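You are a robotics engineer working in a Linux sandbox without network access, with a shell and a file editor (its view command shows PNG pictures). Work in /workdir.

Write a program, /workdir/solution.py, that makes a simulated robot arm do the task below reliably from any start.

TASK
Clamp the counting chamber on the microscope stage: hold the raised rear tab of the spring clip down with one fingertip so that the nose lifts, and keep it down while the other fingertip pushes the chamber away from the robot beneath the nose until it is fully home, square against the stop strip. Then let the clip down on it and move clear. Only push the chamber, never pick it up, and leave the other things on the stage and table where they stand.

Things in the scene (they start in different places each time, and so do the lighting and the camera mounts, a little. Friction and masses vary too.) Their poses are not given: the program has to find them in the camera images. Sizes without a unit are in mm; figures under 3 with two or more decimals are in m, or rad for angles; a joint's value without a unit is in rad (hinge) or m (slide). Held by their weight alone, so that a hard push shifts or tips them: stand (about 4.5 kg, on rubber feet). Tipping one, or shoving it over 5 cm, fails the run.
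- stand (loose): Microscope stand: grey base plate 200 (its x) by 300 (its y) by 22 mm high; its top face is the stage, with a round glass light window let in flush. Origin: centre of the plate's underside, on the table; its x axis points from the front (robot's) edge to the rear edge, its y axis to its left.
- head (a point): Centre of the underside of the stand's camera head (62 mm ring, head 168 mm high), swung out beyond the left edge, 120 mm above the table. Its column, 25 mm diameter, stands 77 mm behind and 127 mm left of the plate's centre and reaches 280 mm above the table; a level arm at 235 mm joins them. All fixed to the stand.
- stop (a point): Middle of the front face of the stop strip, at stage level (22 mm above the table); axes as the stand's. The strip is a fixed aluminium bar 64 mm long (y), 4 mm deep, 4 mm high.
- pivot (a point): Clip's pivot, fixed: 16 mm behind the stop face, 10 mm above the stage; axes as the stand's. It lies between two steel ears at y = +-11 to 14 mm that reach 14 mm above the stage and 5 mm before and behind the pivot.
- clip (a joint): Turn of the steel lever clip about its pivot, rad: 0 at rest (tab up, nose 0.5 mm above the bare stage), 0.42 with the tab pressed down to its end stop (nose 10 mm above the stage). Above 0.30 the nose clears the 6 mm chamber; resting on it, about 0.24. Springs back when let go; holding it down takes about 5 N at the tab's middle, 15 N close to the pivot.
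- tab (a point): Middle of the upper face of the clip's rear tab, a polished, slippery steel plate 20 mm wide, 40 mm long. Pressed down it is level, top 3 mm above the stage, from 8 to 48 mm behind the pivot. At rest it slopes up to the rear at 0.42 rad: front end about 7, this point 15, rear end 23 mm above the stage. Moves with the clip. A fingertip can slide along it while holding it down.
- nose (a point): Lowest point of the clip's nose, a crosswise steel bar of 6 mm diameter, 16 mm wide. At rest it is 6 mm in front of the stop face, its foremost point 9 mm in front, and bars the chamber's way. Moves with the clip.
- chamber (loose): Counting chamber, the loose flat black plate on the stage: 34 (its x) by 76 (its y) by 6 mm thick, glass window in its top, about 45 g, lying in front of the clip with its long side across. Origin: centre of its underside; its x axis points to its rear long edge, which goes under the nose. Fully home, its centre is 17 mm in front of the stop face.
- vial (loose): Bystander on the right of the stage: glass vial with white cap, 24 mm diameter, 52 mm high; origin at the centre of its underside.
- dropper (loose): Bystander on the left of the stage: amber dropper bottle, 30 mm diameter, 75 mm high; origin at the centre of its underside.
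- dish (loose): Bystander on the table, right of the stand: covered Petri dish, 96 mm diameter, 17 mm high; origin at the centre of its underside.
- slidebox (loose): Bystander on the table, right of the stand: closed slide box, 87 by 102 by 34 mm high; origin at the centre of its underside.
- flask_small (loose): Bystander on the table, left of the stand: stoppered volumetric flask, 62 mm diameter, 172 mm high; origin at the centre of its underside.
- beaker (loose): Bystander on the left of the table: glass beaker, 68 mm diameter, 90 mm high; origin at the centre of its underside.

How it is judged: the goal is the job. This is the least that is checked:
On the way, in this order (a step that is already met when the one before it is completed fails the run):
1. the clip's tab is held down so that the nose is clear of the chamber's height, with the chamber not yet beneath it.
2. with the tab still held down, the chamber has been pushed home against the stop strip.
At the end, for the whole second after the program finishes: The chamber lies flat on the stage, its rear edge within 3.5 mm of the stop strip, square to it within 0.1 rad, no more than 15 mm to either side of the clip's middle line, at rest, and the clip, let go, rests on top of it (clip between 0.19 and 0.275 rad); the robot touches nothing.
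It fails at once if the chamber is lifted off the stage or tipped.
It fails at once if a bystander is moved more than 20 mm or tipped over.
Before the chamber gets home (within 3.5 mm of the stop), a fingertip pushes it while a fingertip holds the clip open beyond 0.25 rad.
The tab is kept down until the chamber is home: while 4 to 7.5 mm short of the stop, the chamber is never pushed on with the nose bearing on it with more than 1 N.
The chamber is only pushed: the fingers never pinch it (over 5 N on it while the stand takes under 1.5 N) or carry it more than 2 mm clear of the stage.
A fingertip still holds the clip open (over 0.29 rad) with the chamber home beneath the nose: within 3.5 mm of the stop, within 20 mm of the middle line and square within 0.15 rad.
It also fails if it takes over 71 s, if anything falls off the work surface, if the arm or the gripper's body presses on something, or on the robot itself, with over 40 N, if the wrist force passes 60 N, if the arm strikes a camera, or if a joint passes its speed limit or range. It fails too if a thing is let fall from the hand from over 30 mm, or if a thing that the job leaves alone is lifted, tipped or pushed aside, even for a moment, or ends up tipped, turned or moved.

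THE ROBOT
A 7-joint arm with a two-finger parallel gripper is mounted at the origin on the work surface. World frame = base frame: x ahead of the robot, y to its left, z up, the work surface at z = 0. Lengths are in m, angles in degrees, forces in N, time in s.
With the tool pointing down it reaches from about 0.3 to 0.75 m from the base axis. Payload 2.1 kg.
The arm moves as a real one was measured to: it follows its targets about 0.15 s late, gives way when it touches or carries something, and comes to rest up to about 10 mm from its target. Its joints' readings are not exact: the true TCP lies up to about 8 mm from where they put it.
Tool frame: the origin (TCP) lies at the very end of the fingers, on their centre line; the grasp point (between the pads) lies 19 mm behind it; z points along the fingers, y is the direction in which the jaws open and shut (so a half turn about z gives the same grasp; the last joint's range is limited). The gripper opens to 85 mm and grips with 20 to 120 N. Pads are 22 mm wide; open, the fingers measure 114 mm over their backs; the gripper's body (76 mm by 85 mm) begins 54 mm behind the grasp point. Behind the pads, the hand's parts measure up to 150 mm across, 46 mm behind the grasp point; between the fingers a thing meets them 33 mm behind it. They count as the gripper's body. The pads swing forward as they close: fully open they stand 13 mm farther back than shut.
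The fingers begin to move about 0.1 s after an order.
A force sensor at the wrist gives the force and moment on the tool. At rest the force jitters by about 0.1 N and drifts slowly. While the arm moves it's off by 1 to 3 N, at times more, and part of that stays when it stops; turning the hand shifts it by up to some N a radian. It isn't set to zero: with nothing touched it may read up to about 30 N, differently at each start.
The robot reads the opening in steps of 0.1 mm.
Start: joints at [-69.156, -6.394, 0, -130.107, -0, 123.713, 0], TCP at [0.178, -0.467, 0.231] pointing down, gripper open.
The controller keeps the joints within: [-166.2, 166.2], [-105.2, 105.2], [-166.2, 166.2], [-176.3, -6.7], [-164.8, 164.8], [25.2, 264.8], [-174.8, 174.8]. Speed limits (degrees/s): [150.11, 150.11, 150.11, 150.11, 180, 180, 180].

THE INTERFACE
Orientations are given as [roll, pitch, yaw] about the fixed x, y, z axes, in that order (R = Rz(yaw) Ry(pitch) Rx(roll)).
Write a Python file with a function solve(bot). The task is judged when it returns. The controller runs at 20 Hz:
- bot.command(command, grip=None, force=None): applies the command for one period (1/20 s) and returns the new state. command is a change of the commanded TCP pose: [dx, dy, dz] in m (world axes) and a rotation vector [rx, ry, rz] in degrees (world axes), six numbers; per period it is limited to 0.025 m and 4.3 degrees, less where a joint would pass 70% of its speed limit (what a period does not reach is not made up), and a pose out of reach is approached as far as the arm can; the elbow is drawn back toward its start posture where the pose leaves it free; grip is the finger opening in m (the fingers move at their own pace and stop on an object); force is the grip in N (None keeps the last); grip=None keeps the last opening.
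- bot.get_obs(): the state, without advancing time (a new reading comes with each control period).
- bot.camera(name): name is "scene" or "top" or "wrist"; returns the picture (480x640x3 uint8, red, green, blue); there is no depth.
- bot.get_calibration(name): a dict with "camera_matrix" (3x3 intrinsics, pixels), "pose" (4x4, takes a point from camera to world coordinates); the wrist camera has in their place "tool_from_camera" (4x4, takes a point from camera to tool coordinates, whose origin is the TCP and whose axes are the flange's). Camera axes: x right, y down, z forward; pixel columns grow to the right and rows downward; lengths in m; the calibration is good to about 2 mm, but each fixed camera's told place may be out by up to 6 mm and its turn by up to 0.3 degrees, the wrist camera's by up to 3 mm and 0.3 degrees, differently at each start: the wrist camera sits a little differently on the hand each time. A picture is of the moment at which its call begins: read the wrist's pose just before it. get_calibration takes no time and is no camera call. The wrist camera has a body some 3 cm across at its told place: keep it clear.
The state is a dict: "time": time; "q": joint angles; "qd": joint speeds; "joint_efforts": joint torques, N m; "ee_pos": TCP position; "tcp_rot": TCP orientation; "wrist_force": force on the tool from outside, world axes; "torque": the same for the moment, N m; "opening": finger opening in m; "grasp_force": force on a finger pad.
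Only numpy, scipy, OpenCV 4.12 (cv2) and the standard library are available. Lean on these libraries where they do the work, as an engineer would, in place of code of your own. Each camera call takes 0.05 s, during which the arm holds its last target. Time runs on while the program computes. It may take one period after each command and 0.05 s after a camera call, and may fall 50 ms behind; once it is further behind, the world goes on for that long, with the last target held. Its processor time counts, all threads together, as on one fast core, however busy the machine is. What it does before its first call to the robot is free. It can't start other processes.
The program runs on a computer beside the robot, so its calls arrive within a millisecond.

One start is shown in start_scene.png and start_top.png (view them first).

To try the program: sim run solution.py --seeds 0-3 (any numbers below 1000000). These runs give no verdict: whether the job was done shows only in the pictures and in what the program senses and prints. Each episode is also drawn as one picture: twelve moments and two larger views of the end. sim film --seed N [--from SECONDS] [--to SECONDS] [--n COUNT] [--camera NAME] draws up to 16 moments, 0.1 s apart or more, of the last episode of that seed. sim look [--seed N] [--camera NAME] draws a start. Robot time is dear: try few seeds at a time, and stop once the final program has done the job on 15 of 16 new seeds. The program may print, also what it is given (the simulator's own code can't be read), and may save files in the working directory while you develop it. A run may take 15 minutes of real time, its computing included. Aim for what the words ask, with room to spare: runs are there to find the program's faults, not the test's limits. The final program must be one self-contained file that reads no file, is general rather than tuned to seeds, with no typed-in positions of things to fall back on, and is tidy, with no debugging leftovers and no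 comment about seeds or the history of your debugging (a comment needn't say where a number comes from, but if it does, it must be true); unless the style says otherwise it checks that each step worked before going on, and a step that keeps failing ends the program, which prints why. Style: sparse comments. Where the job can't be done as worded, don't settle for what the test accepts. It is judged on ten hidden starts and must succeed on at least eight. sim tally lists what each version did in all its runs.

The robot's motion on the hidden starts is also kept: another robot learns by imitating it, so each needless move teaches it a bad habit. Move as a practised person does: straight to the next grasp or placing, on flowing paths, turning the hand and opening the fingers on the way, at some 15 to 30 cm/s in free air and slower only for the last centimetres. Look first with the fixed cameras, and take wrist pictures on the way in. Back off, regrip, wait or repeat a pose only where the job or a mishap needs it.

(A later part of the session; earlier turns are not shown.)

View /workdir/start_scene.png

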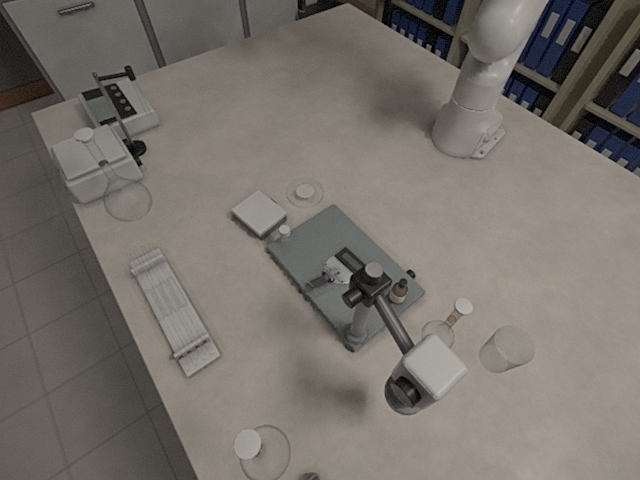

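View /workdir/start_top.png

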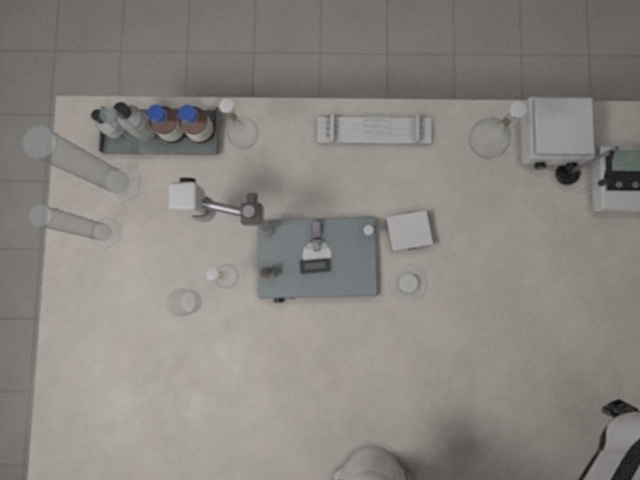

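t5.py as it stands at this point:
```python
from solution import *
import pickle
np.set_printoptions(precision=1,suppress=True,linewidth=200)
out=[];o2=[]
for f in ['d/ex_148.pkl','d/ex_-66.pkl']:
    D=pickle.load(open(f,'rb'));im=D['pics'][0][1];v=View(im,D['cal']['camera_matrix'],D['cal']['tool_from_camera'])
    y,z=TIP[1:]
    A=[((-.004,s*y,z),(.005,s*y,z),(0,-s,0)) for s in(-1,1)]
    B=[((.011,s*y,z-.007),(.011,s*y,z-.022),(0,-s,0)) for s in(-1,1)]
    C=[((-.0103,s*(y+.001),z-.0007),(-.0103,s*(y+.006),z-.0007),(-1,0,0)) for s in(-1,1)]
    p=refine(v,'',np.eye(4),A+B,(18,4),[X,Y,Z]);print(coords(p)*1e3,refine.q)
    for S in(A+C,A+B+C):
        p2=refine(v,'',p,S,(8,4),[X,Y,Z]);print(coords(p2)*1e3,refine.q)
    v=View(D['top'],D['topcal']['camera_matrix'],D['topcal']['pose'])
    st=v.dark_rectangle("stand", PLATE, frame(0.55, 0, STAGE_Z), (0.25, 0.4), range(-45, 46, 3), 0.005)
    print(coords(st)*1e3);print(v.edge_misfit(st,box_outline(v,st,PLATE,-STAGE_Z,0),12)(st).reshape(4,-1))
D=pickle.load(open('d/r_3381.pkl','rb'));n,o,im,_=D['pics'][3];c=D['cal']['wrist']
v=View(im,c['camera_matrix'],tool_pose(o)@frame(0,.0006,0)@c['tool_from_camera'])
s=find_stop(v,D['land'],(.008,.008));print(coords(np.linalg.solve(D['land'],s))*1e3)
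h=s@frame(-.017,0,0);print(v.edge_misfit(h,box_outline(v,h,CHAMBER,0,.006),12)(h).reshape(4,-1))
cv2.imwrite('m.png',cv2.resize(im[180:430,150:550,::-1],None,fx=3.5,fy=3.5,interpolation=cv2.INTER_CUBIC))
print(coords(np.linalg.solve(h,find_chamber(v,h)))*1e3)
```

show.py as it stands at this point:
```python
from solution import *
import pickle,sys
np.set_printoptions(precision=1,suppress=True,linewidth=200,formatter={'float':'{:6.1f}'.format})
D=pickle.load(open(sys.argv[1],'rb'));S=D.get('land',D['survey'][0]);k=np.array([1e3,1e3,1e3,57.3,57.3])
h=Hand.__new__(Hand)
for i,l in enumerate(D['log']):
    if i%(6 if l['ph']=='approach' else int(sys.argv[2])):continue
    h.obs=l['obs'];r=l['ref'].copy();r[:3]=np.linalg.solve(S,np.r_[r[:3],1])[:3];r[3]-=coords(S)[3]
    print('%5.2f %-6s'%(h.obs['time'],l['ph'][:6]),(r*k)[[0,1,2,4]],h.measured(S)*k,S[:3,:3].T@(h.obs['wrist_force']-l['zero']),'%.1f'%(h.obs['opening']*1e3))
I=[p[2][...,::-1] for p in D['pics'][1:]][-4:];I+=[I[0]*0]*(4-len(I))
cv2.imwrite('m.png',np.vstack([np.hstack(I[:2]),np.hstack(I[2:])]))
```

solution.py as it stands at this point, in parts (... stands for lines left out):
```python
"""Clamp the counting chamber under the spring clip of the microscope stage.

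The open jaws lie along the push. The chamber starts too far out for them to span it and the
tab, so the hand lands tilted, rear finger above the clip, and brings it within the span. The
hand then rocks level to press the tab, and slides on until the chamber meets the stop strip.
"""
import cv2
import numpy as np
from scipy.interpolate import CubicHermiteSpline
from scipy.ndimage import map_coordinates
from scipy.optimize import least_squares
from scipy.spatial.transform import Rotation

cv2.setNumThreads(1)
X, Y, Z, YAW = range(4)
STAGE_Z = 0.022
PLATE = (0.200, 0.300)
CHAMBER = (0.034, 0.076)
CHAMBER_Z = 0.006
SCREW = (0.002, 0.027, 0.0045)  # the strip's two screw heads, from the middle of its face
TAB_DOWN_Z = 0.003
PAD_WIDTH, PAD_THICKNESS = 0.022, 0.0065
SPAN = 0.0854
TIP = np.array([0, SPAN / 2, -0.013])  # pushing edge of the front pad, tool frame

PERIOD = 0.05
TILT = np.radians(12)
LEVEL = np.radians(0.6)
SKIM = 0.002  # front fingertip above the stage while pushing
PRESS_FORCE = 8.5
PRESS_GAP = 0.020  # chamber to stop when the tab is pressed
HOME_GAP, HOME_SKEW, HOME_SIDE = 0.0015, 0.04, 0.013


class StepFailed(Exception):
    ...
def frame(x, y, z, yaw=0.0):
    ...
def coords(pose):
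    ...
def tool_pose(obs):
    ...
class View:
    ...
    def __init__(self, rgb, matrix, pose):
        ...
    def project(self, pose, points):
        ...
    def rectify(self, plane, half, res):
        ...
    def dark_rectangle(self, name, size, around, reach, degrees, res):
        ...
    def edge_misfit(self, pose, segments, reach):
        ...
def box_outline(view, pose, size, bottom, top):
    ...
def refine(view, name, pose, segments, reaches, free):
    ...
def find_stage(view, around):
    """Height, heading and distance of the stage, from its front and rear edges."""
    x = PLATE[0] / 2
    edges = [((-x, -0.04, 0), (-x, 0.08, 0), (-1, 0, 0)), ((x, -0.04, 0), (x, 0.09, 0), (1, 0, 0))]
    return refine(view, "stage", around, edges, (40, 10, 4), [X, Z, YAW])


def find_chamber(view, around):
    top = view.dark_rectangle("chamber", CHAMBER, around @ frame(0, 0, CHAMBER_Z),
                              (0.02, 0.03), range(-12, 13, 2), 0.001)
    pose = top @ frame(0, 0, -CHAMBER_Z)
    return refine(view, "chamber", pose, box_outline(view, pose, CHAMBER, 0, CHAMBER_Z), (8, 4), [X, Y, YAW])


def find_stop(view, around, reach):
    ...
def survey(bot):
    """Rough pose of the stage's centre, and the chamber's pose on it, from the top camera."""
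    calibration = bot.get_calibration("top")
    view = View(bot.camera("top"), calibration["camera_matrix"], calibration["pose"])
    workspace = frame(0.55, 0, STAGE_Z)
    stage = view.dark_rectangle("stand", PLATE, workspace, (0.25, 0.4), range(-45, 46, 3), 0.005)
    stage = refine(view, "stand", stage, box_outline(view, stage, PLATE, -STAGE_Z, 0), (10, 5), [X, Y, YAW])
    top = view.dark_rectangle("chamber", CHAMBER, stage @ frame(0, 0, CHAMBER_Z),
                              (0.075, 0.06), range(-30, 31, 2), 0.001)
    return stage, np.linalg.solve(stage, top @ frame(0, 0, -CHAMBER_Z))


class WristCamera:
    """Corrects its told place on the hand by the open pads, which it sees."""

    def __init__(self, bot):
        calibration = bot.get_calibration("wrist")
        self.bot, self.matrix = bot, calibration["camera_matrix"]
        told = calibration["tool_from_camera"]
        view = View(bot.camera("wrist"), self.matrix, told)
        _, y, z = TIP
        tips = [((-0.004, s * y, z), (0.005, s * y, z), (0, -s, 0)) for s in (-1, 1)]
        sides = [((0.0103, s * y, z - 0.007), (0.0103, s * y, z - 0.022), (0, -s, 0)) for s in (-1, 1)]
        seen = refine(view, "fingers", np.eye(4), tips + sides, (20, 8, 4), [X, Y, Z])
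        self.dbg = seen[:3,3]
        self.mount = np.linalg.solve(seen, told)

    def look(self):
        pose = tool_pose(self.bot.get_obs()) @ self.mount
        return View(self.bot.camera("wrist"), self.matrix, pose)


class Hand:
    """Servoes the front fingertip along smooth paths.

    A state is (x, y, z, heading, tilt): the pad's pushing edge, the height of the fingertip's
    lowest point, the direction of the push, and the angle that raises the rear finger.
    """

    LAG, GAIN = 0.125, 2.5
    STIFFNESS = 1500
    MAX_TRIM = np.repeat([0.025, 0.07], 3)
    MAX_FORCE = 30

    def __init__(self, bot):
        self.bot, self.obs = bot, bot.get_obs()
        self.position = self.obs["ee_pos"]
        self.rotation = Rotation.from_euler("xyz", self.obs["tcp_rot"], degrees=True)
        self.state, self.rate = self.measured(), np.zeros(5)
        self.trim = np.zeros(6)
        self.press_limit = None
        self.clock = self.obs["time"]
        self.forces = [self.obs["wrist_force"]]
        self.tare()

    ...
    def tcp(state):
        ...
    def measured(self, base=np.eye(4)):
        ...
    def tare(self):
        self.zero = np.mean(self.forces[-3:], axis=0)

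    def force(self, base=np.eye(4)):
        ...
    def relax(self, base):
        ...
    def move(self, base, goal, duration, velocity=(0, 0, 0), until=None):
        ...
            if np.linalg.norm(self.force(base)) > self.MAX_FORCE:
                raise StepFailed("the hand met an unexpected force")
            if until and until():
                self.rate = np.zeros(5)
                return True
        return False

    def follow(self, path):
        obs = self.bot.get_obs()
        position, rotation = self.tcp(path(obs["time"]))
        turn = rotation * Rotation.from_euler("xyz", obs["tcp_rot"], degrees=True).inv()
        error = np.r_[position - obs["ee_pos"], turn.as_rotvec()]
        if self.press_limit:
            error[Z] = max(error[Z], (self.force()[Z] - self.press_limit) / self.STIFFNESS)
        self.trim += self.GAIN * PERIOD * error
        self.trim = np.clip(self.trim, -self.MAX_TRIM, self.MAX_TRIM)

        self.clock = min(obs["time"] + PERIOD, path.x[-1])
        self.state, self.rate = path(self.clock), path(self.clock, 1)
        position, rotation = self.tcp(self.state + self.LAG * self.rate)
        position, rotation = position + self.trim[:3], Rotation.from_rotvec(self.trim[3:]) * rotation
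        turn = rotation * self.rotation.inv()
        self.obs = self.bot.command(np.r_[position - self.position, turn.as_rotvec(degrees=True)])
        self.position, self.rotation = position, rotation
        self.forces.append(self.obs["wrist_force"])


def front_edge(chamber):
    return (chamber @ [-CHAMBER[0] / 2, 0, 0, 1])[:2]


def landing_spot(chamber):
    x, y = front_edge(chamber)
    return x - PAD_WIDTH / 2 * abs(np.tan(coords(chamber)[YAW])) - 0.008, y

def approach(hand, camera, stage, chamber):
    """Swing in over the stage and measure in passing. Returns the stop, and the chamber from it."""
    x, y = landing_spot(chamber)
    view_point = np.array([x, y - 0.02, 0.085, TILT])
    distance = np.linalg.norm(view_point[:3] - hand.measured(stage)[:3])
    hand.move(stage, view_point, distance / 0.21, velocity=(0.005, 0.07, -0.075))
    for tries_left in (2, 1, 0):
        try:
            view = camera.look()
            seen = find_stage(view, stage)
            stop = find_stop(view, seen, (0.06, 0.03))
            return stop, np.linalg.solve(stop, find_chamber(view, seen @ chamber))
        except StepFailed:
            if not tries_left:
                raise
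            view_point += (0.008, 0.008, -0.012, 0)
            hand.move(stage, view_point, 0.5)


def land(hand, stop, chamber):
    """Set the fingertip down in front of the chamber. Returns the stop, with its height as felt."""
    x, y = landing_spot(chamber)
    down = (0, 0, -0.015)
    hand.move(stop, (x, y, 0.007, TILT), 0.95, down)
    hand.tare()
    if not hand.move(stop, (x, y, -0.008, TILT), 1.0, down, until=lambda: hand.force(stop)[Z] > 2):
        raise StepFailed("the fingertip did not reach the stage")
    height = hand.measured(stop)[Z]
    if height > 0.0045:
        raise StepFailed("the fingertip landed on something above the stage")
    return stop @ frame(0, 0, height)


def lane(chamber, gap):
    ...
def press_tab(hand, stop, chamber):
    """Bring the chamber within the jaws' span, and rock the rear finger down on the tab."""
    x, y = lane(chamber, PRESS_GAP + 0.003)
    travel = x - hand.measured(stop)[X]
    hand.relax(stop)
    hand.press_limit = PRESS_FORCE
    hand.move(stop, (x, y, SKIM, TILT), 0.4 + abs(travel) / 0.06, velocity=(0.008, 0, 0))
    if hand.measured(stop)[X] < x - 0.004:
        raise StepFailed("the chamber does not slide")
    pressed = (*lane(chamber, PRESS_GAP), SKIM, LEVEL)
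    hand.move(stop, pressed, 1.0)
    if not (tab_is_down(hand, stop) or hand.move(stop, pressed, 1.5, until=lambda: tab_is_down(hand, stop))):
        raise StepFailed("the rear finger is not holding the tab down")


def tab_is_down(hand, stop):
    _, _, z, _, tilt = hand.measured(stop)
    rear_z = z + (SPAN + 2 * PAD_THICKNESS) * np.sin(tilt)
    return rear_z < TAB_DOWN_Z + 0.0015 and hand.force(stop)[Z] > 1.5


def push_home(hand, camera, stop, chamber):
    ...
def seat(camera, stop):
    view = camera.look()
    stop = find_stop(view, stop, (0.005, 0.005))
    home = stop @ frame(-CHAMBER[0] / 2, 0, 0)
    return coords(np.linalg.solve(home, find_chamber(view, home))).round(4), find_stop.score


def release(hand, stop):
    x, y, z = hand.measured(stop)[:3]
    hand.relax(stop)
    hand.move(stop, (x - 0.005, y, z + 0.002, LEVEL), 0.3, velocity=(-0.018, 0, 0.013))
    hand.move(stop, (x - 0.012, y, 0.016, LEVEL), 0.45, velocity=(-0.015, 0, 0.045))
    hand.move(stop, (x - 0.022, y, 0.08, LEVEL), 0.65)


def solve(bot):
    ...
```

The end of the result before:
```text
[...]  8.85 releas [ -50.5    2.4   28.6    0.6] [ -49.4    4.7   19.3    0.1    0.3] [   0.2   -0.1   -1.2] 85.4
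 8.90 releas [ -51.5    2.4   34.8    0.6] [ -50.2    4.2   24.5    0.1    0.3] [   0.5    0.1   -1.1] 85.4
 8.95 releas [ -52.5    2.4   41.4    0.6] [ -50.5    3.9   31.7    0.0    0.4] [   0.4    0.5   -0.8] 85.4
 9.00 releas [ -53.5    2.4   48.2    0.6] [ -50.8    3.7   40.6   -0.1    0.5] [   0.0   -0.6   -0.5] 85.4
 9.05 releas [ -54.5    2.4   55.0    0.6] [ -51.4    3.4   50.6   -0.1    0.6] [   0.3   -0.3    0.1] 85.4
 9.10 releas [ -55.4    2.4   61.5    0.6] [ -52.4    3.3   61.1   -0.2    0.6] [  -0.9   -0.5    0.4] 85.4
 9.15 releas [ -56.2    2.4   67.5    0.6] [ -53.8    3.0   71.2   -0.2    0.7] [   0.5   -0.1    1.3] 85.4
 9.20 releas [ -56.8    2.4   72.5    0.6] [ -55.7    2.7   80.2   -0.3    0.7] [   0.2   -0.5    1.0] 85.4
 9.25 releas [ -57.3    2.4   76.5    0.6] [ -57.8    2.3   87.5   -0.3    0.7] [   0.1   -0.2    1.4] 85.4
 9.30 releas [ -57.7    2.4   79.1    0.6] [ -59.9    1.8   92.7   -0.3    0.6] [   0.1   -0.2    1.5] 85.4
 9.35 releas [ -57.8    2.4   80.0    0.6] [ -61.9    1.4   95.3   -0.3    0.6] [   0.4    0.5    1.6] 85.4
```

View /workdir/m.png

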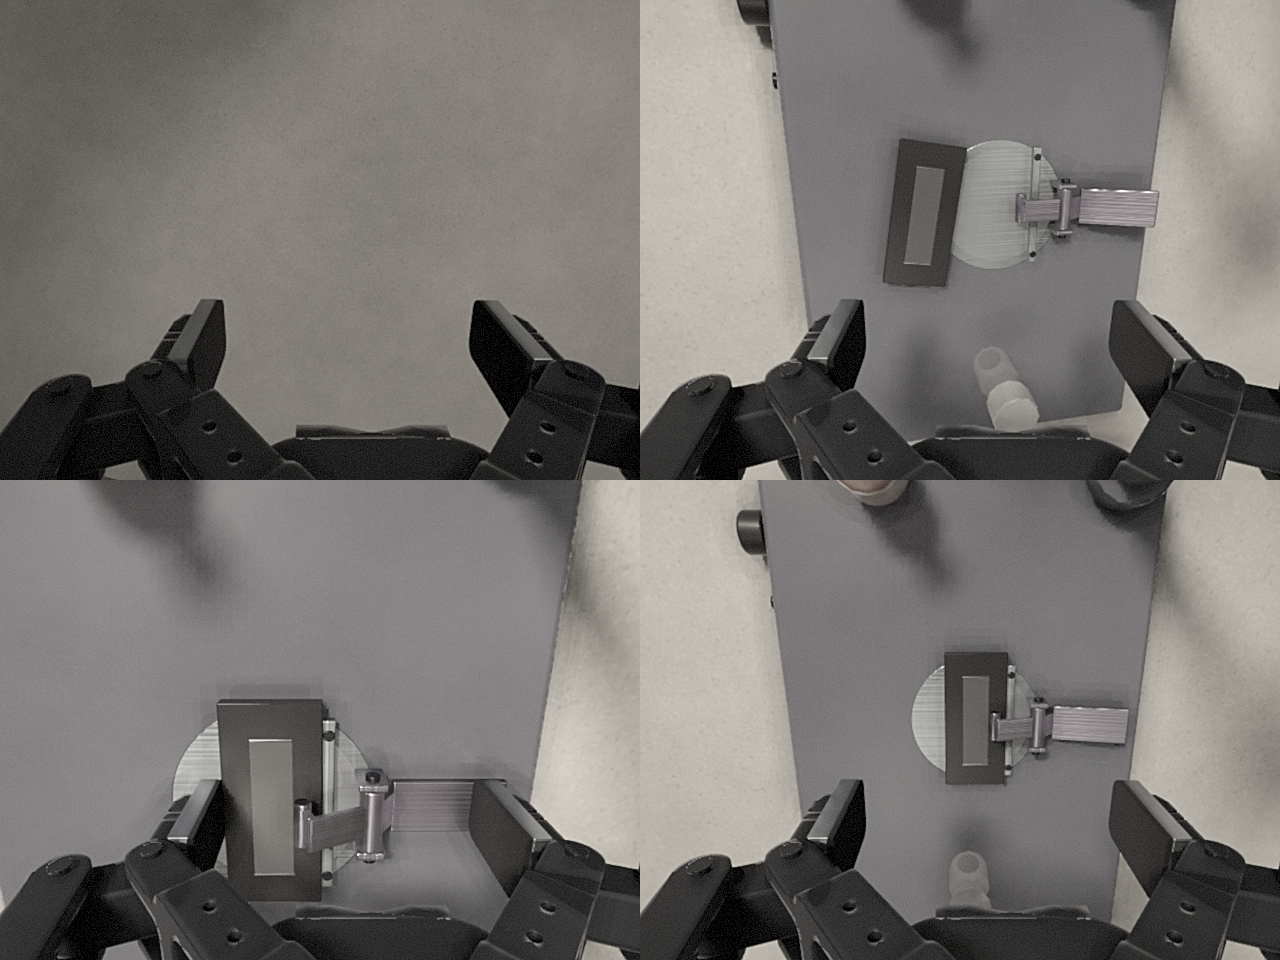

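```bash
cd /workdir; python3 - <<'E'
s=open('solution.py').read()
def rep(a,b):
    global s
    assert a in s,a
    s=s.replace(a,b)
a=s.index('    def follow');b=s.index('def front_edge')
s=s[:a]+'''    def follow(self, path):
        """Send the path's next point, plus a trim that works off what friction holds back."""
        obs = self.bot.get_obs()
        times, states = zip(*self.sent)
        position, rotation = self.tcp([np.interp(obs["time"] - self.LAG, times, s) for s in np.transpose(states)])
        turn = rotation * Rotation.from_euler("xyz", obs["tcp_rot"], degrees=True).inv()
        error = np.r_[position - obs["ee_pos"], turn.as_rotvec()]
        if self.press_limit:
            error[Z] = max(error[Z], (self.force()[Z] - self.press_limit) / self.STIFFNESS)
        self.trim = np.clip(self.trim + self.GAIN * PERIOD * error, -self.MAX_TRIM, self.MAX_TRIM)

        self.clock = min(obs["time"] + PERIOD, path.x[-1])
        self.state, self.rate = path(self.clock), path(self.clock, 1)
        self.sent.append((obs["time"], self.state.copy()))
        position, rotation = self.tcp(self.state)
        position, rotation = position + self.trim[:3], Rotation.from_rotvec(self.trim[3:]) * rotation
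        turn = rotation * self.rotation.inv()
        self.obs = self.bot.command(np.r_[position - self.position, turn.as_rotvec(degrees=True)])
        self.position, self.rotation = position, rotation
        self.forces.append(self.obs["wrist_force"])


'''+s[b:]
rep("0.125, 2.5","0.18, 2.5")
rep('import cv2\n','from collections import deque\n\nimport cv2\n')
rep('        self.forces = [self.obs["wrist_force"]]','        self.sent = deque([(self.clock, self.state)], 8)\n        self.forces = deque([self.obs["wrist_force"]], 4)')
rep("self.forces[-3:]","self.forces")
rep("def find_chamber(view, around):","def find_chamber(view, around, degrees):")
rep("(0.02, 0.03), range(-12, 13, 2), 0.001","(0.02, 0.03), degrees, 0.001")
rep("seen @ chamber))","seen @ chamber, range(-12, 13, 2)))")
rep("find_chamber(view, home)","find_chamber(view, home, [0])")
rep("np.radians(0.6)","np.radians(1.3)")
rep("SKIM = 0.002","SKIM = 0.001")
a=s.index('    def relax');b=s.index('    def move')
s=s[:a]+'''    def relax(self, share):
        """Go on from where the hand is, dropping a share of the effort built up against a contact."""
        self.trim *= 1 - share
        self.state = np.r_[self.measured()[:3], self.state[3:]]
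        self.sent = deque([(self.clock, self.state)], 8)

'''+s[b:]
rep("hand.relax(stop)\n    hand.press","hand.relax(0.5)\n    hand.press")
rep("hand.relax(stop)","hand.relax(1)")
rep("""    if hand.measured(stop)[X] < x - 0.004:
        raise StepFailed("the chamber does not slide")
""","")
rep("TAB_DOWN_Z + 0.0015","TAB_DOWN_Z + 0.003")
rep("(SPAN + 2 * PAD_THICKNESS)","(SPAN + PAD_THICKNESS)")
rep("(x, y, 0.007, TILT)","(x, y, 0.008, TILT)")
rep("height > 0.0045","height > 0.006")
open('solution.py','w').write(s)
E
sed -i 's/find_chamber(v,h)/find_chamber(v,h,[0])/' t5.py; python3 t5.py | tail -1
sed -i "s/'%.1f'%(h.obs\['opening'\]\*1e3))/S[:3,:3].T@l['trim'][:3]*1e3,S[:3,:3].T@l['trim'][3:]*57.3)/" show.py
cat solution.py wrap.txt > dev.py; sim run dev.py --seeds 7-8 | tee out; for f in $(grep -o 'd/r_.*pkl' out); do python3 show.py $f 2; done
```

```text
[-0.5  8.7  0.  -3.8]
seed 7: ran (11.35 s)
  peaks (forces smoothed over 0.04 s; joint_speed as a share of its limit): {'wrist_N': 10.8, 'joint_speed': 0.38}
  printed:
    cam [-0.2  0.7 -1.7]
    home True (array([-0.0003,  0.0029,  0.    ,  0.0885]), 0.17113682627677917)
    (array([-0.0002,  0.0026,  0.    ,  0.0863]), 0.18181836605072021)
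    chamber [-51.3   0.9   0.  203.6] stop/top [  28.6    6.8    6.2 -104.4] touch dz -2.0
    d/r_43157.pkl
seed 8: ran (10.55 s)
  peaks (forces smoothed over 0.04 s; joint_speed as a share of its limit): {'wrist_N': 11.64, 'joint_speed': 0.29}
  printed:
    cam [ 0.6  0.9 -1.7]
    home True (array([-0.0006, -0.0011,  0.    ,  0.0011]), 0.6916152834892273)
    (array([-0.0002,  0.0018,  0.    , -0.0037]), 0.829321563243866)
    chamber [-41.4   1.6   0.  -42.1] stop/top [ 31.9   0.1   0.3 -16.8] touch dz 3.9
    d/r_76868.pkl
seed 7 drawn, picture: /workdir/pics/film_7_7.png
seed 8 drawn, picture: /workdir/pics/film_7_8.png
2 run
 0.15 approa [-271.0 -711.8  218.0    0.0] [-271.2 -712.3  218.0   37.4   -0.0] [  -0.1   -0.1   -0.0] [   0.0   -0.0   -0.0] [  -0.0   -0.0   -0.0]
 0.45 approa [-265.6 -694.8  216.5    0.3] [-269.6 -709.5  216.5   37.6   -0.0] [  -0.4   -0.7    0.3] [   0.3    0.7    0.0] [  -0.0   -0.0   -0.1]
 0.75 approa [-253.3 -655.5  212.7    1.1] [-256.9 -680.8  211.2   36.7    0.1] [  -0.3   -1.1   -0.2] [   0.3    4.8    2.3] [  -0.2   -0.6   -0.8]
 1.05 approa [-235.6 -598.5  206.7    2.2] [-243.8 -624.4  211.2   33.7    1.2] [   0.3   -0.9    0.3] [  -0.6    6.6    3.7] [  -0.6   -1.4   -1.7]
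 1.35 approa [-214.1 -528.2  198.7    3.6] [-224.7 -557.8  203.4   30.1    2.6] [  -0.8   -0.7   -0.0] [   0.2    5.0    2.6] [  -1.0   -2.1   -2.2]
 1.65 approa [-190.1 -449.1  188.6    5.1] [-201.2 -482.9  193.1   26.1    4.2] [  -1.7   -0.5    0.4] [   0.9    3.4    2.7] [  -1.0   -2.4   -2.5]
 1.95 approa [-165.4 -365.5  176.5    6.7] [-177.4 -401.1  182.6   22.0    5.9] [   0.8    1.1   -1.4] [   1.6    2.5    2.7] [  -0.7   -2.4   -2.7]
 2.25 approa [-141.3 -281.9  162.4    8.2] [-156.9 -318.6  173.4   17.8    7.8] [  -1.5   -0.6    0.4] [   3.5    2.3    1.4] [  -0.1   -2.2   -2.8]
 2.55 approa [-119.5 -202.8  146.5    9.6] [-136.3 -237.5  156.2   13.4   10.0] [  -0.6   -0.7    0.4] [   8.7    3.8   -2.2] [   0.7   -1.5   -2.7]
 2.85 approa [-101.4 -132.6  128.8   10.7] [-111.0 -163.6  138.0   10.0   10.7] [   0.5   -0.1   -0.5] [  12.7    5.1   -4.3] [   0.8   -0.8   -2.2]
 3.15 approa [ -88.6  -75.8  109.3   11.6] [ -92.6  -99.3  118.4    7.6   11.2] [   1.1   -0.6    0.1] [  13.2    6.8   -5.1] [   0.9   -0.7   -1.8]
 3.45 approa [ -82.5  -36.7   88.2   12.0] [ -82.8  -50.2   97.2    5.8   11.5] [   0.1   -0.0    1.2] [  12.4    6.6   -5.2] [   0.8   -0.8   -1.5]
 3.70 land   [ -82.2  -19.2   68.4   12.0] [ -80.3  -26.4   77.7    5.2   11.5] [   0.4   -0.3   -0.1] [  11.6    6.4   -4.5] [   0.7   -1.0   -1.1]
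 3.80 land   [ -81.9  -14.5   59.2   12.0] [ -80.1  -20.9   70.3    5.1   11.6] [  -0.0   -0.2    0.5] [  11.1    6.4   -4.1] [   0.7   -1.2   -1.0]
 3.90 land   [ -81.3  -10.7   49.8   12.0] [ -80.5  -15.8   61.5    4.7   11.6] [  -0.6   -0.9    0.9] [  10.5    6.5   -3.8] [   0.7   -1.3   -0.8]
 4.00 land   [ -80.7   -7.7   40.5   12.0] [ -80.9  -11.6   52.0    4.2   11.7] [   0.3   -0.2    0.3] [  10.2    6.5   -3.6] [   0.7   -1.4   -0.7]
 4.10 land   [ -80.0   -5.6   31.8   12.0] [ -80.7   -8.5   42.5    3.5   11.7] [  -0.3   -0.7   -0.0] [  10.1    6.5   -3.4] [   0.7   -1.5   -0.7]
 4.20 land   [ -79.3   -4.1   24.0   12.0] [ -79.9   -6.3   33.4    2.7   11.8] [  -0.0   -1.1    0.2] [  10.1    6.5   -3.1] [   0.7   -1.5   -0.7]
 4.30 land   [ -78.8   -3.2   17.5   12.0] [ -78.9   -4.6   25.0    1.8   11.9] [  -0.2   -0.5    0.2] [  10.0    6.5   -2.8] [   0.7   -1.6   -0.7]
 4.40 land   [ -78.4   -2.7   12.7   12.0] [ -77.9   -3.3   17.8    0.9   11.9] [   0.5   -0.8   -0.1] [   9.8    6.5   -2.4] [   0.8   -1.6   -0.7]
 4.50 land   [ -78.2   -2.5   10.0   12.0] [ -77.0   -2.2   12.3    0.2   12.0] [  -0.2   -0.3   -0.4] [   9.5    6.5   -2.0] [   0.8   -1.6   -0.7]
 4.60 land   [ -78.2   -2.5    8.5   12.0] [ -76.2   -1.7    8.6   -0.2   12.1] [  -0.4    0.0    0.1] [   9.1    6.3   -1.6] [   0.8   -1.6   -0.7]
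 4.70 land   [ -78.2   -2.5    6.9   12.0] [ -75.6   -1.7    7.0   -0.2   12.3] [  -0.1   -0.1    0.4] [   8.6    6.2   -1.1] [   0.8   -1.6   -0.7]
 4.80 land   [ -78.2   -2.5    5.3   12.0] [ -74.9   -2.1    6.5   -0.1   12.5] [  -0.4   -0.1    0.7] [   7.9    6.0   -0.7] [   0.9   -1.5   -0.6]
 4.90 land   [ -78.2   -2.5    3.7   12.0] [ -74.4   -2.5    6.0   -0.0   12.6] [  -0.3   -0.2    0.6] [   7.0    6.0   -0.7] [   0.9   -1.4   -0.6]
 5.00 land   [ -78.2   -2.5    2.0   12.0] [ -74.4   -2.7    4.9    0.1   12.7] [  -0.2    0.0    0.8] [   6.1    6.0   -0.9] [   1.1   -1.2   -0.5]
 5.10 land   [ -78.2   -2.5    0.4   12.0] [ -74.7   -2.6    3.2   -0.1   12.7] [  -0.2    0.2    0.8] [   5.1    6.1   -1.3] [   1.2   -1.0   -0.5]
 5.20 land   [ -78.2   -2.5   -1.3   12.0] [ -75.4   -2.0    1.1   -0.4   12.5] [  -0.1   -0.2    0.5] [   4.3    6.1   -1.5] [   1.3   -0.9   -0.5]
 5.30 press_ [ -75.5   -1.6    0.0   12.0] [ -75.6   -1.7   -0.3   -0.7   12.4] [  -4.2   -1.9    8.6] [   1.9    3.1   -0.9] [   0.7   -0.4   -0.1]
 5.40 press_ [ -73.7   -1.5    0.1   12.0] [ -75.6   -1.7   -0.2   -0.6   12.3] [  -1.8   -1.1    5.8] [   1.9    3.3   -0.9] [   0.8   -0.3    0.1]
 5.50 press_ [ -70.7   -1.2    0.3   12.0] [ -75.6   -1.8    0.0   -0.5   12.0] [  -1.1    0.3    1.8] [   1.9    3.4   -0.9] [   0.8   -0.2    0.2]
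 5.60 press_ [ -67.1   -0.8    0.5   12.0] [ -74.6   -2.2    0.6   -0.4   11.9] [  -0.4    0.0   -0.3] [   2.3    3.6   -0.9] [   0.8   -0.2    0.3]
 5.70 press_ [ -63.3   -0.5    0.7   12.0] [ -71.3   -2.8    1.8   -0.3   12.0] [  -0.0   -0.4   -0.2] [   3.1    4.0   -1.0] [   0.8   -0.2    0.4]
 5.80 press_ [ -60.0   -0.2    0.9   12.0] [ -66.9   -2.5    2.9   -0.2   12.1] [  -0.8   -0.4    0.4] [   3.9    4.5   -1.4] [   0.7   -0.2    0.5]
 5.90 press_ [ -57.6   -0.0    1.0   12.0] [ -62.5   -1.4    3.0   -0.1   12.2] [  -0.4   -0.2    0.6] [   4.4    4.9   -2.0] [   0.6   -0.2    0.5]
 6.00 press_ [ -56.6    0.0    1.0   11.9] [ -58.8   -0.1    2.2   -0.0   12.3] [  -0.1   -0.3    0.4] [   4.7    5.1   -2.5] [   0.5   -0.1    0.5]
 6.10 press_ [ -56.0    0.0    1.0   11.4] [ -56.3    1.1    0.9    0.0   12.3] [  -0.4   -0.4    0.6] [   4.8    5.1   -2.8] [   0.4   -0.1    0.5]
 6.20 press_ [ -55.4    0.0    1.0   10.3] [ -55.3    1.7    0.1    0.1   12.0] [  -3.1   -0.7    5.0] [   4.6    4.7   -2.8] [   0.2    0.0    0.5]
 6.30 press_ [ -55.0    0.0    1.0    9.0] [ -54.3    1.4    0.9    0.0   11.5] [  -1.0   -0.3    0.7] [   4.4    4.2   -2.8] [   0.0    0.1    0.4]
 6.40 press_ [ -54.6    0.0    1.0    7.5] [ -52.8    0.0    0.9    0.0   10.6] [  -0.1   -0.1    0.3] [   4.0    3.9   -3.0] [  -0.1    0.4    0.4]
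 6.50 press_ [ -54.4    0.0    1.0    5.9] [ -51.7   -1.2    0.6   -0.0    9.3] [  -0.4   -0.2    0.7] [   3.3    4.0   -3.2] [  -0.1    0.7    0.4]
 6.60 press_ [ -54.2    0.0    1.0    4.3] [ -51.7   -1.3    0.3    0.0    7.7] [  -0.4   -1.3    3.4] [   2.5    4.4   -3.4] [  -0.0    1.0    0.4]
 6.70 press_ [ -54.1   -0.0    1.0    3.0] [ -51.7   -1.4    1.6   -0.0    6.0] [  -1.3   -1.2    3.6] [   1.8    4.7   -3.5] [   0.1    1.3    0.4]
 6.80 press_ [ -54.0    0.0    1.0    2.0] [ -51.8   -1.5    3.2   -0.1    4.3] [  -1.2   -1.4    4.4] [   1.1    5.1   -4.0] [   0.3    1.6    0.4]
 6.90 press_ [ -54.0    0.0    1.0    1.4] [ -52.0   -1.7    4.0   -0.1    2.9] [  -1.2   -1.4    4.9] [   0.5    5.6   -4.7] [   0.5    1.8    0.5]
 7.00 press_ [ -54.0    0.0    1.0    1.3] [ -52.4   -1.7    3.8   -0.1    1.7] [  -1.6   -2.2    5.9] [   0.0    6.0   -5.2] [   0.7    2.0    0.5]
 7.10 push_h [ -53.9    0.0    1.0    1.3] [ -52.8   -1.7    3.4   -0.1    1.1] [  -1.5   -2.8    6.8] [  -0.3    6.5   -5.6] [   0.8    2.0    0.5]
 7.20 push_h [ -52.8   -0.0    1.0    1.3] [ -52.8   -1.3    3.5   -0.1    0.9] [  -0.9   -3.3    6.7] [  -0.6    7.0   -5.9] [   0.9    1.9    0.5]
 7.30 push_h [ -50.9    0.0    1.0    1.3] [ -52.7   -0.7    3.7   -0.1    0.8] [  -0.8   -3.2    6.7] [  -0.8    7.3   -6.2] [   1.0    1.8    0.6]
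 7.40 push_h [ -48.5    0.0    1.0    1.3] [ -52.5   -0.2    3.8   -0.1    0.7] [  -1.8   -3.1    6.7] [  -0.9    7.4   -6.5] [   1.0    1.7    0.6]
 7.50 push_h [ -45.8    0.0    1.0    1.3] [ -51.9    0.5    3.7   -0.0    0.7] [  -2.9   -2.7    7.0] [  -0.5    7.4   -6.8] [   0.9    1.5    0.6]
 7.60 push_h [ -43.1    0.0    1.0    1.3] [ -50.6    1.4    3.7    0.0    0.7] [  -3.0   -1.6    7.0] [   0.3    7.3   -7.0] [   0.9    1.4    0.6]
 7.70 push_h [ -40.7   -0.0    1.0    1.3] [ -48.1    2.5    3.5    0.1    0.8] [  -2.6   -0.6    6.2] [   1.4    6.8   -7.3] [   0.8    1.2    0.6]
 7.80 push_h [ -38.7   -0.0    1.0    1.3] [ -44.5    3.2    3.0    0.1    0.9] [  -3.4   -0.3    8.4] [   2.4    6.1   -7.7] [   0.6    1.1    0.6]
 7.90 push_h [ -37.4    0.0    1.0    1.3] [ -40.6    3.3    2.6    0.2    1.1] [  -3.2   -0.0    7.9] [   3.1    5.2   -7.9] [   0.4    1.0    0.5]
 8.00 push_h [ -36.2    0.0    1.0    1.3] [ -37.8    3.2    2.4    0.2    1.2] [  -3.2   -0.1    8.2] [   3.3    4.3   -8.1] [   0.3    1.0    0.5]
 8.10 push_h [ -35.0    0.0    1.0    1.3] [ -36.1    3.1    2.4    0.2    1.3] [  -3.3    0.4    7.7] [   3.3    3.4   -8.2] [   0.1    0.9    0.4]
 8.20 push_h [ -33.8    0.0    1.0    1.3] [ -35.0    2.9    2.3    0.2    1.3] [  -3.3    0.6    7.5] [   3.2    2.6   -8.3] [  -0.1    0.9    0.4]
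 8.30 push_h [ -32.6    0.0    1.0    1.3] [ -34.2    2.6    2.3    0.2    1.3] [  -3.6    0.7    7.8] [   3.1    1.8   -8.5] [  -0.1    0.9    0.4]
 8.40 push_h [ -31.4   -0.0    1.0    1.3] [ -33.5    2.3    2.3    0.2    1.3] [  -3.8    1.0    7.8] [   3.2    1.2   -8.6] [  -0.2    0.9    0.3]
 8.50 push_h [ -30.2    0.0    1.0    1.3] [ -32.8    2.0    2.3    0.2    1.2] [  -5.3    1.4    9.2] [   3.3    0.6   -8.7] [  -0.3    0.9    0.3]
 8.60 push_h [ -29.0    0.0    1.0    1.3] [ -32.7    2.0    2.6    0.1    1.1] [  -5.6    1.5    8.9] [   3.6    0.0   -8.7] [  -0.3    0.9    0.2]
 8.75 releas [ -34.1    2.0    3.1    1.3] [ -32.7    2.1    2.9    0.1    1.0] [  -5.3    0.3    8.3] [   0.0   -0.0    0.1] [  -0.0   -0.1   -0.0]
 8.85 releas [ -36.6    2.0    4.0    1.3] [ -32.8    2.1    3.0    0.2    1.0] [  -1.8   -0.4    4.7] [   0.0   -0.1    0.0] [  -0.0   -0.2   -0.1]
 8.95 releas [ -38.6    2.0    5.2    1.3] [ -32.9    2.1    2.9    0.3    1.1] [   0.5   -0.2    3.0] [  -0.3   -0.2    0.1] [   0.0   -0.2   -0.1]
 9.05 releas [ -40.2    2.0    6.9    1.3] [ -33.2    2.0    3.2    0.4    1.2] [   1.2    0.1    2.8] [  -1.2   -0.2    0.4] [   0.1   -0.3   -0.2]
 9.15 releas [ -41.8    2.0    9.1    1.3] [ -34.4    1.9    4.3    0.4    1.2] [   1.7    0.0    2.5] [  -2.4   -0.3    0.9] [   0.2   -0.3   -0.3]
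 9.25 releas [ -43.2    2.0   12.1    1.3] [ -36.8    2.1    6.4    0.4    1.2] [   1.0   -0.0    2.1] [  -3.7   -0.3    1.5] [   0.3   -0.3   -0.4]
 9.35 releas [ -44.7    2.0   16.0    1.3] [ -39.8    2.2    9.3    0.3    1.1] [   0.4   -0.1    0.2] [  -4.7   -0.4    2.0] [   0.4   -0.4   -0.5]
 9.45 releas [ -46.4    2.0   23.3    1.3] [ -44.2    2.0   11.6    0.3    1.0] [  -0.6   -0.3   -0.3] [  -5.3   -0.5    2.5] [   0.5   -0.4   -0.6]
 9.55 releas [ -48.4    2.0   34.8    1.3] [ -46.7    2.1   15.6    0.2    1.1] [  -0.0    0.4   -0.6] [  -5.2   -0.6    3.5] [   0.5   -0.5   -0.6]
 9.65 releas [ -50.4    2.0   48.2    1.3] [ -46.2    3.3   24.2    0.1    1.6] [  -0.3    0.1   -0.7] [  -5.1   -0.7    4.9] [   0.6   -0.5   -0.7]
 9.75 releas [ -52.3    2.0   61.5    1.3] [ -45.2    4.6   37.8   -0.0    2.3] [   0.5   -0.1   -1.0] [  -5.7   -1.2    6.5] [   0.5   -0.4   -0.7]
 9.85 releas [ -53.8    2.0   72.5    1.3] [ -46.5    4.6   54.4   -0.1    2.4] [   0.5    0.7   -0.1] [  -7.0   -1.9    7.7] [   0.3   -0.1   -0.7]
 9.95 releas [ -54.6    2.0   79.1    1.3] [ -49.5    3.8   70.7   -0.2    2.3] [   0.6   -0.5    1.1] [  -8.3   -2.5    8.0] [   0.2    0.1   -0.7]
 0.15 approa [-558.5 -548.0  218.0    0.0] [-558.8 -548.3  218.1   10.0   -0.0] [  -0.0    0.0    0.0] [   0.0   -0.0   -0.0] [  -0.0   -0.0    0.0]
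 0.45 approa [-545.0 -535.4  216.5    0.3] [-555.8 -546.6  216.6   10.4   -0.0] [  -0.8    0.6    0.4] [   0.5    0.5    0.1] [  -0.0   -0.0   -0.0]
 0.75 approa [-514.1 -506.4  212.7    1.1] [-529.8 -527.1  211.2   10.6    0.1] [   0.1   -0.6   -0.4] [   2.5    4.2    2.3] [  -0.4   -0.4   -0.7]
 1.05 approa [-469.5 -464.2  206.8    2.2] [-489.9 -483.2  211.2    9.4    1.2] [   0.8   -0.2    0.6] [   2.4    6.3    3.8] [  -1.2   -1.0   -1.4]
 1.35 approa [-415.1 -412.0  198.7    3.6] [-439.6 -433.0  203.5    8.1    2.6] [   1.8   -0.2    0.4] [   2.4    4.3    2.6] [  -1.9   -1.4   -1.8]
 1.65 approa [-354.6 -352.8  188.6    5.1] [-381.5 -377.6  193.2    6.9    4.1] [  -0.5   -0.5   -0.3] [   2.5    2.6    2.6] [  -1.9   -1.7   -2.0]
 1.95 approa [-291.9 -290.0  176.5    6.7] [-320.4 -316.2  183.0    5.7    5.8] [   0.9   -0.1    0.2] [   2.9    1.6    2.5] [  -1.6   -1.8   -2.2]
 2.25 approa [-230.6 -226.7  162.5    8.2] [-263.2 -252.2  174.2    4.5    7.7] [   0.9    0.9    0.0] [   5.3    0.4    0.2] [  -0.8   -1.8   -2.2]
 2.55 approa [-174.5 -166.1  146.6    9.6] [-204.1 -190.0  155.9    2.9    9.8] [  -0.3    0.3   -0.5] [  11.1   -0.4   -3.0] [   0.3   -1.5   -2.1]
 2.85 approa [-127.5 -111.3  128.8   10.7] [-147.8 -134.3  137.2    1.7   10.6] [  -0.2   -0.9   -0.4] [  13.9   -1.1   -4.6] [   0.4   -0.9   -1.7]
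 3.15 approa [ -93.2  -65.6  109.4   11.6] [-105.4  -83.8  117.6    1.2   11.0] [   0.1    1.2   -0.3] [  14.0   -0.4   -4.7] [   0.1   -0.8   -1.4]
 3.45 approa [ -75.5  -32.1   88.2   12.0] [ -79.5  -44.9   96.8    0.7   11.5] [  -0.4    0.9   -0.2] [  13.2   -0.7   -4.2] [  -0.1   -1.1   -1.2]
 3.70 land   [ -73.1  -14.9   68.0   12.0] [ -71.6  -23.7   78.0    0.6   11.5] [   0.1    0.1    0.2] [  12.3   -0.5   -3.3] [  -0.2   -1.3   -1.0]
 3.80 land   [ -72.2  -10.1   58.2   12.0] [ -71.2  -18.3   70.6    0.5   11.6] [   0.3    0.0   -0.0] [  11.7   -0.1   -3.0] [  -0.2   -1.4   -0.9]
 3.90 land   [ -71.2   -6.2   48.0   12.0] [ -71.5  -12.7   61.5    0.5   11.6] [   0.6   -0.2   -0.2] [  11.3    0.4   -2.9] [  -0.2   -1.5   -0.8]
 4.00 land   [ -70.2   -3.2   37.8   12.0] [ -71.7   -7.9   51.5    0.5   11.7] [  -0.5    0.8   -0.1] [  11.1    0.7   -2.9] [  -0.2   -1.6   -0.7]
 4.10 land   [ -69.2   -1.0   28.2   12.0] [ -71.4   -4.5   41.0    0.4   11.7] [  -0.4    0.7   -0.7] [  11.2    0.9   -3.0] [  -0.2   -1.6   -0.7]
 4.20 land   [ -68.3    0.6   19.5   12.0] [ -70.4   -2.1   30.8    0.2   11.8] [  -0.9    0.4   -0.3] [  11.4    1.0   -2.9] [  -0.1   -1.7   -0.6]
 4.30 land   [ -67.5    1.6   12.3   12.0] [ -69.0   -0.5   21.4    0.1   11.9] [  -0.2    0.2   -0.5] [  11.6    1.2   -2.8] [  -0.1   -1.7   -0.6]
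 4.40 land   [ -67.0    2.2    7.0   12.0] [ -67.4    0.8   13.1   -0.0   12.0] [  -0.3    0.7   -0.2] [  11.7    1.4   -2.6] [  -0.1   -1.8   -0.5]
 4.50 land   [ -66.8    2.3    4.1   12.0] [ -66.0    1.8    6.7   -0.1   12.0] [  -0.2    0.1   -0.4] [  11.6    1.5   -2.3] [  -0.1   -1.8   -0.5]
 4.60 land   [ -66.8    2.3    2.6   12.0] [ -64.8    2.1    2.4   -0.0   12.1] [  -0.1    0.2    0.4] [  11.2    1.6   -1.8] [  -0.1   -1.8   -0.5]
 4.70 land   [ -66.8    2.3    1.0   12.0] [ -64.1    2.0    0.6    0.1   12.2] [   0.1    0.3    0.0] [  10.7    1.7   -1.2] [  -0.0   -1.7   -0.5]
 4.80 land   [ -66.8    2.3   -0.6   12.0] [ -63.8    1.5    0.2    0.2   12.2] [  -0.0    0.3    0.4] [  10.0    1.8   -0.7] [   0.0   -1.7   -0.5]
 4.90 land   [ -66.8    2.3   -2.2   12.0] [ -63.8    1.5   -0.0    0.3   12.3] [  -0.9    0.1    3.5] [   9.2    2.0   -0.5] [   0.1   -1.6   -0.5]
 5.00 press_ [ -63.2    1.5    0.1   12.0] [ -63.8    1.5   -0.2    0.3   12.3] [  -2.4   -0.2    6.7] [   4.6    1.0   -0.3] [   0.2   -0.7   -0.3]
 5.10 press_ [ -61.8    1.7    0.4   12.0] [ -63.6    1.5   -0.1   -0.1   12.2] [  -3.8   -0.3    5.7] [   4.6    1.0   -0.3] [   0.3   -0.7   -0.3]
 5.20 press_ [ -60.0    1.8    0.6   12.0] [ -63.5    1.5    0.0   -0.4   12.2] [  -3.9   -0.0    4.9] [   4.7    1.0   -0.4] [   0.4   -0.6   -0.2]
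 5.30 press_ [ -58.2    1.9    0.9   12.0] [ -62.9    1.3    0.4   -0.6   12.2] [  -0.5   -0.0   -0.2] [   5.1    1.2   -0.3] [   0.5   -0.6   -0.1]
 5.40 press_ [ -57.0    2.0    1.0   12.0] [ -59.9    1.2    2.0   -0.6   12.4] [  -0.3   -0.4   -0.2] [   5.6    1.4   -0.4] [   0.4   -0.5    0.0]
 5.50 press_ [ -56.3    2.0    1.0   11.7] [ -57.0    1.3    3.1   -0.5   12.6] [  -0.1   -0.2    0.1] [   5.8    1.7   -0.9] [   0.4   -0.4    0.2]
 5.60 press_ [ -55.7    1.9    1.0   10.9] [ -55.1    1.9    2.7   -0.4   12.6] [  -0.2   -0.2    0.4] [   5.6    1.9   -1.5] [   0.3   -0.2    0.2]
 5.70 press_ [ -55.2    1.8    1.0    9.7] [ -54.6    2.3    1.6   -0.3   12.2] [  -0.5   -0.1   -0.3] [   5.3    1.9   -2.1] [   0.2   -0.0    0.3]
 5.80 press_ [ -54.8    1.7    1.0    8.2] [ -54.2    2.1    0.9   -0.2   11.2] [   0.0    0.5    0.1] [   4.9    1.8   -2.4] [   0.1    0.2    0.3]
 5.90 press_ [ -54.5    1.6    1.0    6.7] [ -53.8    1.3    0.8   -0.1    9.8] [  -0.2    0.1    0.2] [   4.6    1.8   -2.6] [   0.1    0.5    0.4]
 6.00 press_ [ -54.3    1.5    1.0    5.1] [ -53.3    0.5    1.2   -0.1    8.1] [   0.3   -0.1    0.3] [   4.3    2.0   -2.9] [   0.1    0.8    0.4]
 6.10 press_ [ -54.1    1.4    1.0    3.6] [ -53.3    0.2    2.0   -0.0    6.4] [  -2.0   -0.3    3.3] [   4.0    2.3   -3.2] [   0.1    1.0    0.4]
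 6.20 press_ [ -54.1    1.3    1.0    2.4] [ -53.5   -0.0    3.4   -0.0    4.7] [  -1.8    0.0    4.1] [   3.7    2.7   -3.7] [   0.2    1.2    0.4]
 6.30 press_ [ -54.0    1.2    1.0    1.6] [ -53.7   -0.1    4.3   -0.0    3.1] [  -1.9   -0.4    4.6] [   3.5    3.1   -4.4] [   0.3    1.4    0.4]
 6.40 press_ [ -54.0    1.2    1.0    1.3] [ -53.9   -0.2    4.3   -0.1    1.9] [  -2.4   -1.2    5.2] [   3.4    3.4   -5.0] [   0.4    1.5    0.4]
 6.50 press_ [ -54.0    1.2    1.0    1.3] [ -54.3   -0.2    3.7   -0.1    1.0] [  -2.8   -1.7    6.3] [   3.4    3.8   -5.5] [   0.5    1.5    0.5]
 6.60 push_h [ -53.4    1.2    1.0    1.3] [ -54.0    0.2    3.4   -0.1    0.7] [  -2.7   -1.6    6.8] [   3.5    4.2   -5.9] [   0.5    1.3    0.5]
 6.70 push_h [ -51.9    1.0    1.0    1.3] [ -53.4    0.6    3.3   -0.1    0.7] [  -2.4   -1.6    6.3] [   3.5    4.5   -6.2] [   0.5    1.2    0.5]
 6.80 push_h [ -49.8    0.8    1.0    1.3] [ -52.8    0.8    3.3   -0.0    0.8] [  -2.8   -1.3    6.5] [   3.5    4.6   -6.5] [   0.6    1.1    0.5]
 6.90 push_h [ -47.2    0.6    1.0    1.3] [ -51.6    1.2    3.2    0.0    0.8] [  -2.7   -1.0    6.4] [   3.6    4.7   -6.9] [   0.6    0.9    0.5]
 7.00 push_h [ -44.5    0.4    1.0    1.3] [ -49.6    1.7    2.9    0.1    0.9] [  -2.1   -0.3    6.0] [   4.0    4.5   -7.2] [   0.5    0.8    0.5]
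 7.10 push_h [ -41.9    0.2    1.0    1.3] [ -46.6    2.1    2.6    0.1    1.1] [  -2.4    0.3    6.0] [   4.4    4.2   -7.5] [   0.5    0.7    0.5]
 7.20 push_h [ -39.6    0.1    1.0    1.3] [ -43.4    2.1    2.3    0.1    1.2] [  -3.0    0.2    6.7] [   4.7    3.8   -7.8] [   0.5    0.7    0.5]
 7.30 push_h [ -38.0    0.0    1.0    1.3] [ -40.2    1.9    2.0    0.1    1.4] [  -2.6    0.2    6.8] [   4.8    3.3   -8.1] [   0.5    0.7    0.4]
 7.40 push_h [ -36.8    0.0    1.0    1.3] [ -37.9    1.6    1.8    0.1    1.5] [  -3.6    0.3    7.5] [   4.8    2.8   -8.4] [   0.4    0.7    0.4]
 7.50 push_h [ -35.6    0.0    1.0    1.3] [ -36.4    1.3    1.8    0.1    1.5] [  -5.3    1.1    9.8] [   4.6    2.4   -8.5] [   0.4    0.8    0.4]
 7.60 push_h [ -34.4    0.0    1.0    1.3] [ -36.4    1.4    2.2    0.1    1.3] [  -4.5    0.8    8.2] [   4.5    2.0   -8.3] [   0.3    0.8    0.4]
 7.70 push_h [ -33.2   -0.0    1.0    1.3] [ -36.4    1.3    2.5    0.1    1.1] [  -5.3    1.0    8.6] [   4.7    1.6   -8.3] [   0.3    0.8    0.3]
 7.80 push_h [ -32.0   -0.0    1.0    1.3] [ -36.3    1.3    2.7    0.1    1.0] [  -6.3    1.3    9.4] [   5.2    1.3   -8.2] [   0.3    0.7    0.3]
 7.95 releas [ -38.1    1.3    3.2    1.3] [ -36.3    1.3    3.1    0.1    0.7] [  -6.6    0.8    8.8] [   0.0   -0.0    0.2] [  -0.0   -0.1   -0.0]
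 8.05 releas [ -40.3    1.3    4.1    1.3] [ -36.5    1.3    3.3    0.1    0.8] [  -0.2    0.8    3.3] [   0.0   -0.0    0.2] [  -0.0   -0.3   -0.0]
 8.15 releas [ -42.2    1.3    5.4    1.3] [ -36.6    1.1    3.3    0.2    0.8] [   1.1    0.5    3.3] [  -0.3   -0.1    0.3] [   0.0   -0.4   -0.1]
 8.25 releas [ -43.8    1.3    7.0    1.3] [ -37.2    0.9    3.7    0.1    0.8] [   1.4    0.4    2.9] [  -1.2   -0.0    0.6] [   0.1   -0.5   -0.1]
 8.35 releas [ -45.4    1.3    9.2    1.3] [ -38.8    0.6    4.8    0.0    0.9] [   1.6    0.5    2.7] [  -2.3    0.1    1.0] [   0.1   -0.6   -0.1]
 8.45 releas [ -46.8    1.3   12.1    1.3] [ -41.2    0.4    6.8   -0.1    1.0] [   1.1    0.3    2.6] [  -3.4    0.3    1.6] [   0.2   -0.7   -0.2]
 8.55 releas [ -48.3    1.3   16.0    1.3] [ -44.2    0.3    9.6   -0.2    1.0] [   0.7    0.2    0.9] [  -4.2    0.6    2.0] [   0.3   -0.8   -0.1]
 8.65 releas [ -50.0    1.3   23.3    1.3] [ -48.6    0.4   11.7   -0.3    0.9] [   0.1    0.3   -0.1] [  -4.5    0.9    2.6] [   0.3   -0.9   -0.1]
 8.75 releas [ -52.0    1.3   34.8    1.3] [ -50.9    0.8   15.7   -0.4    1.0] [  -0.2    0.7   -0.6] [  -4.2    1.1    3.5] [   0.4   -1.0    0.0]
 8.85 releas [ -54.0    1.3   48.2    1.3] [ -49.8    1.3   24.3   -0.3    1.7] [   0.2    0.2   -1.2] [  -4.0    1.3    5.0] [   0.4   -1.0    0.1]
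 8.95 releas [ -55.9    1.3   61.5    1.3] [ -47.6    1.6   37.6   -0.3    2.6] [   1.5   -0.7   -0.5] [  -4.7    1.3    6.5] [   0.4   -0.9    0.2]
 9.05 releas [ -57.4    1.3   72.5    1.3] [ -48.5    1.4   53.8   -0.2    2.9] [   0.6    0.2    0.6] [  -6.3    1.3    7.7] [   0.4   -0.5    0.3]
 9.15 releas [ -58.2    1.3   79.1    1.3] [ -51.8    1.1   69.9   -0.2    2.7] [   0.2   -0.4    1.2] [  -8.1    1.3    8.1] [   0.4   -0.1    0.3]
```

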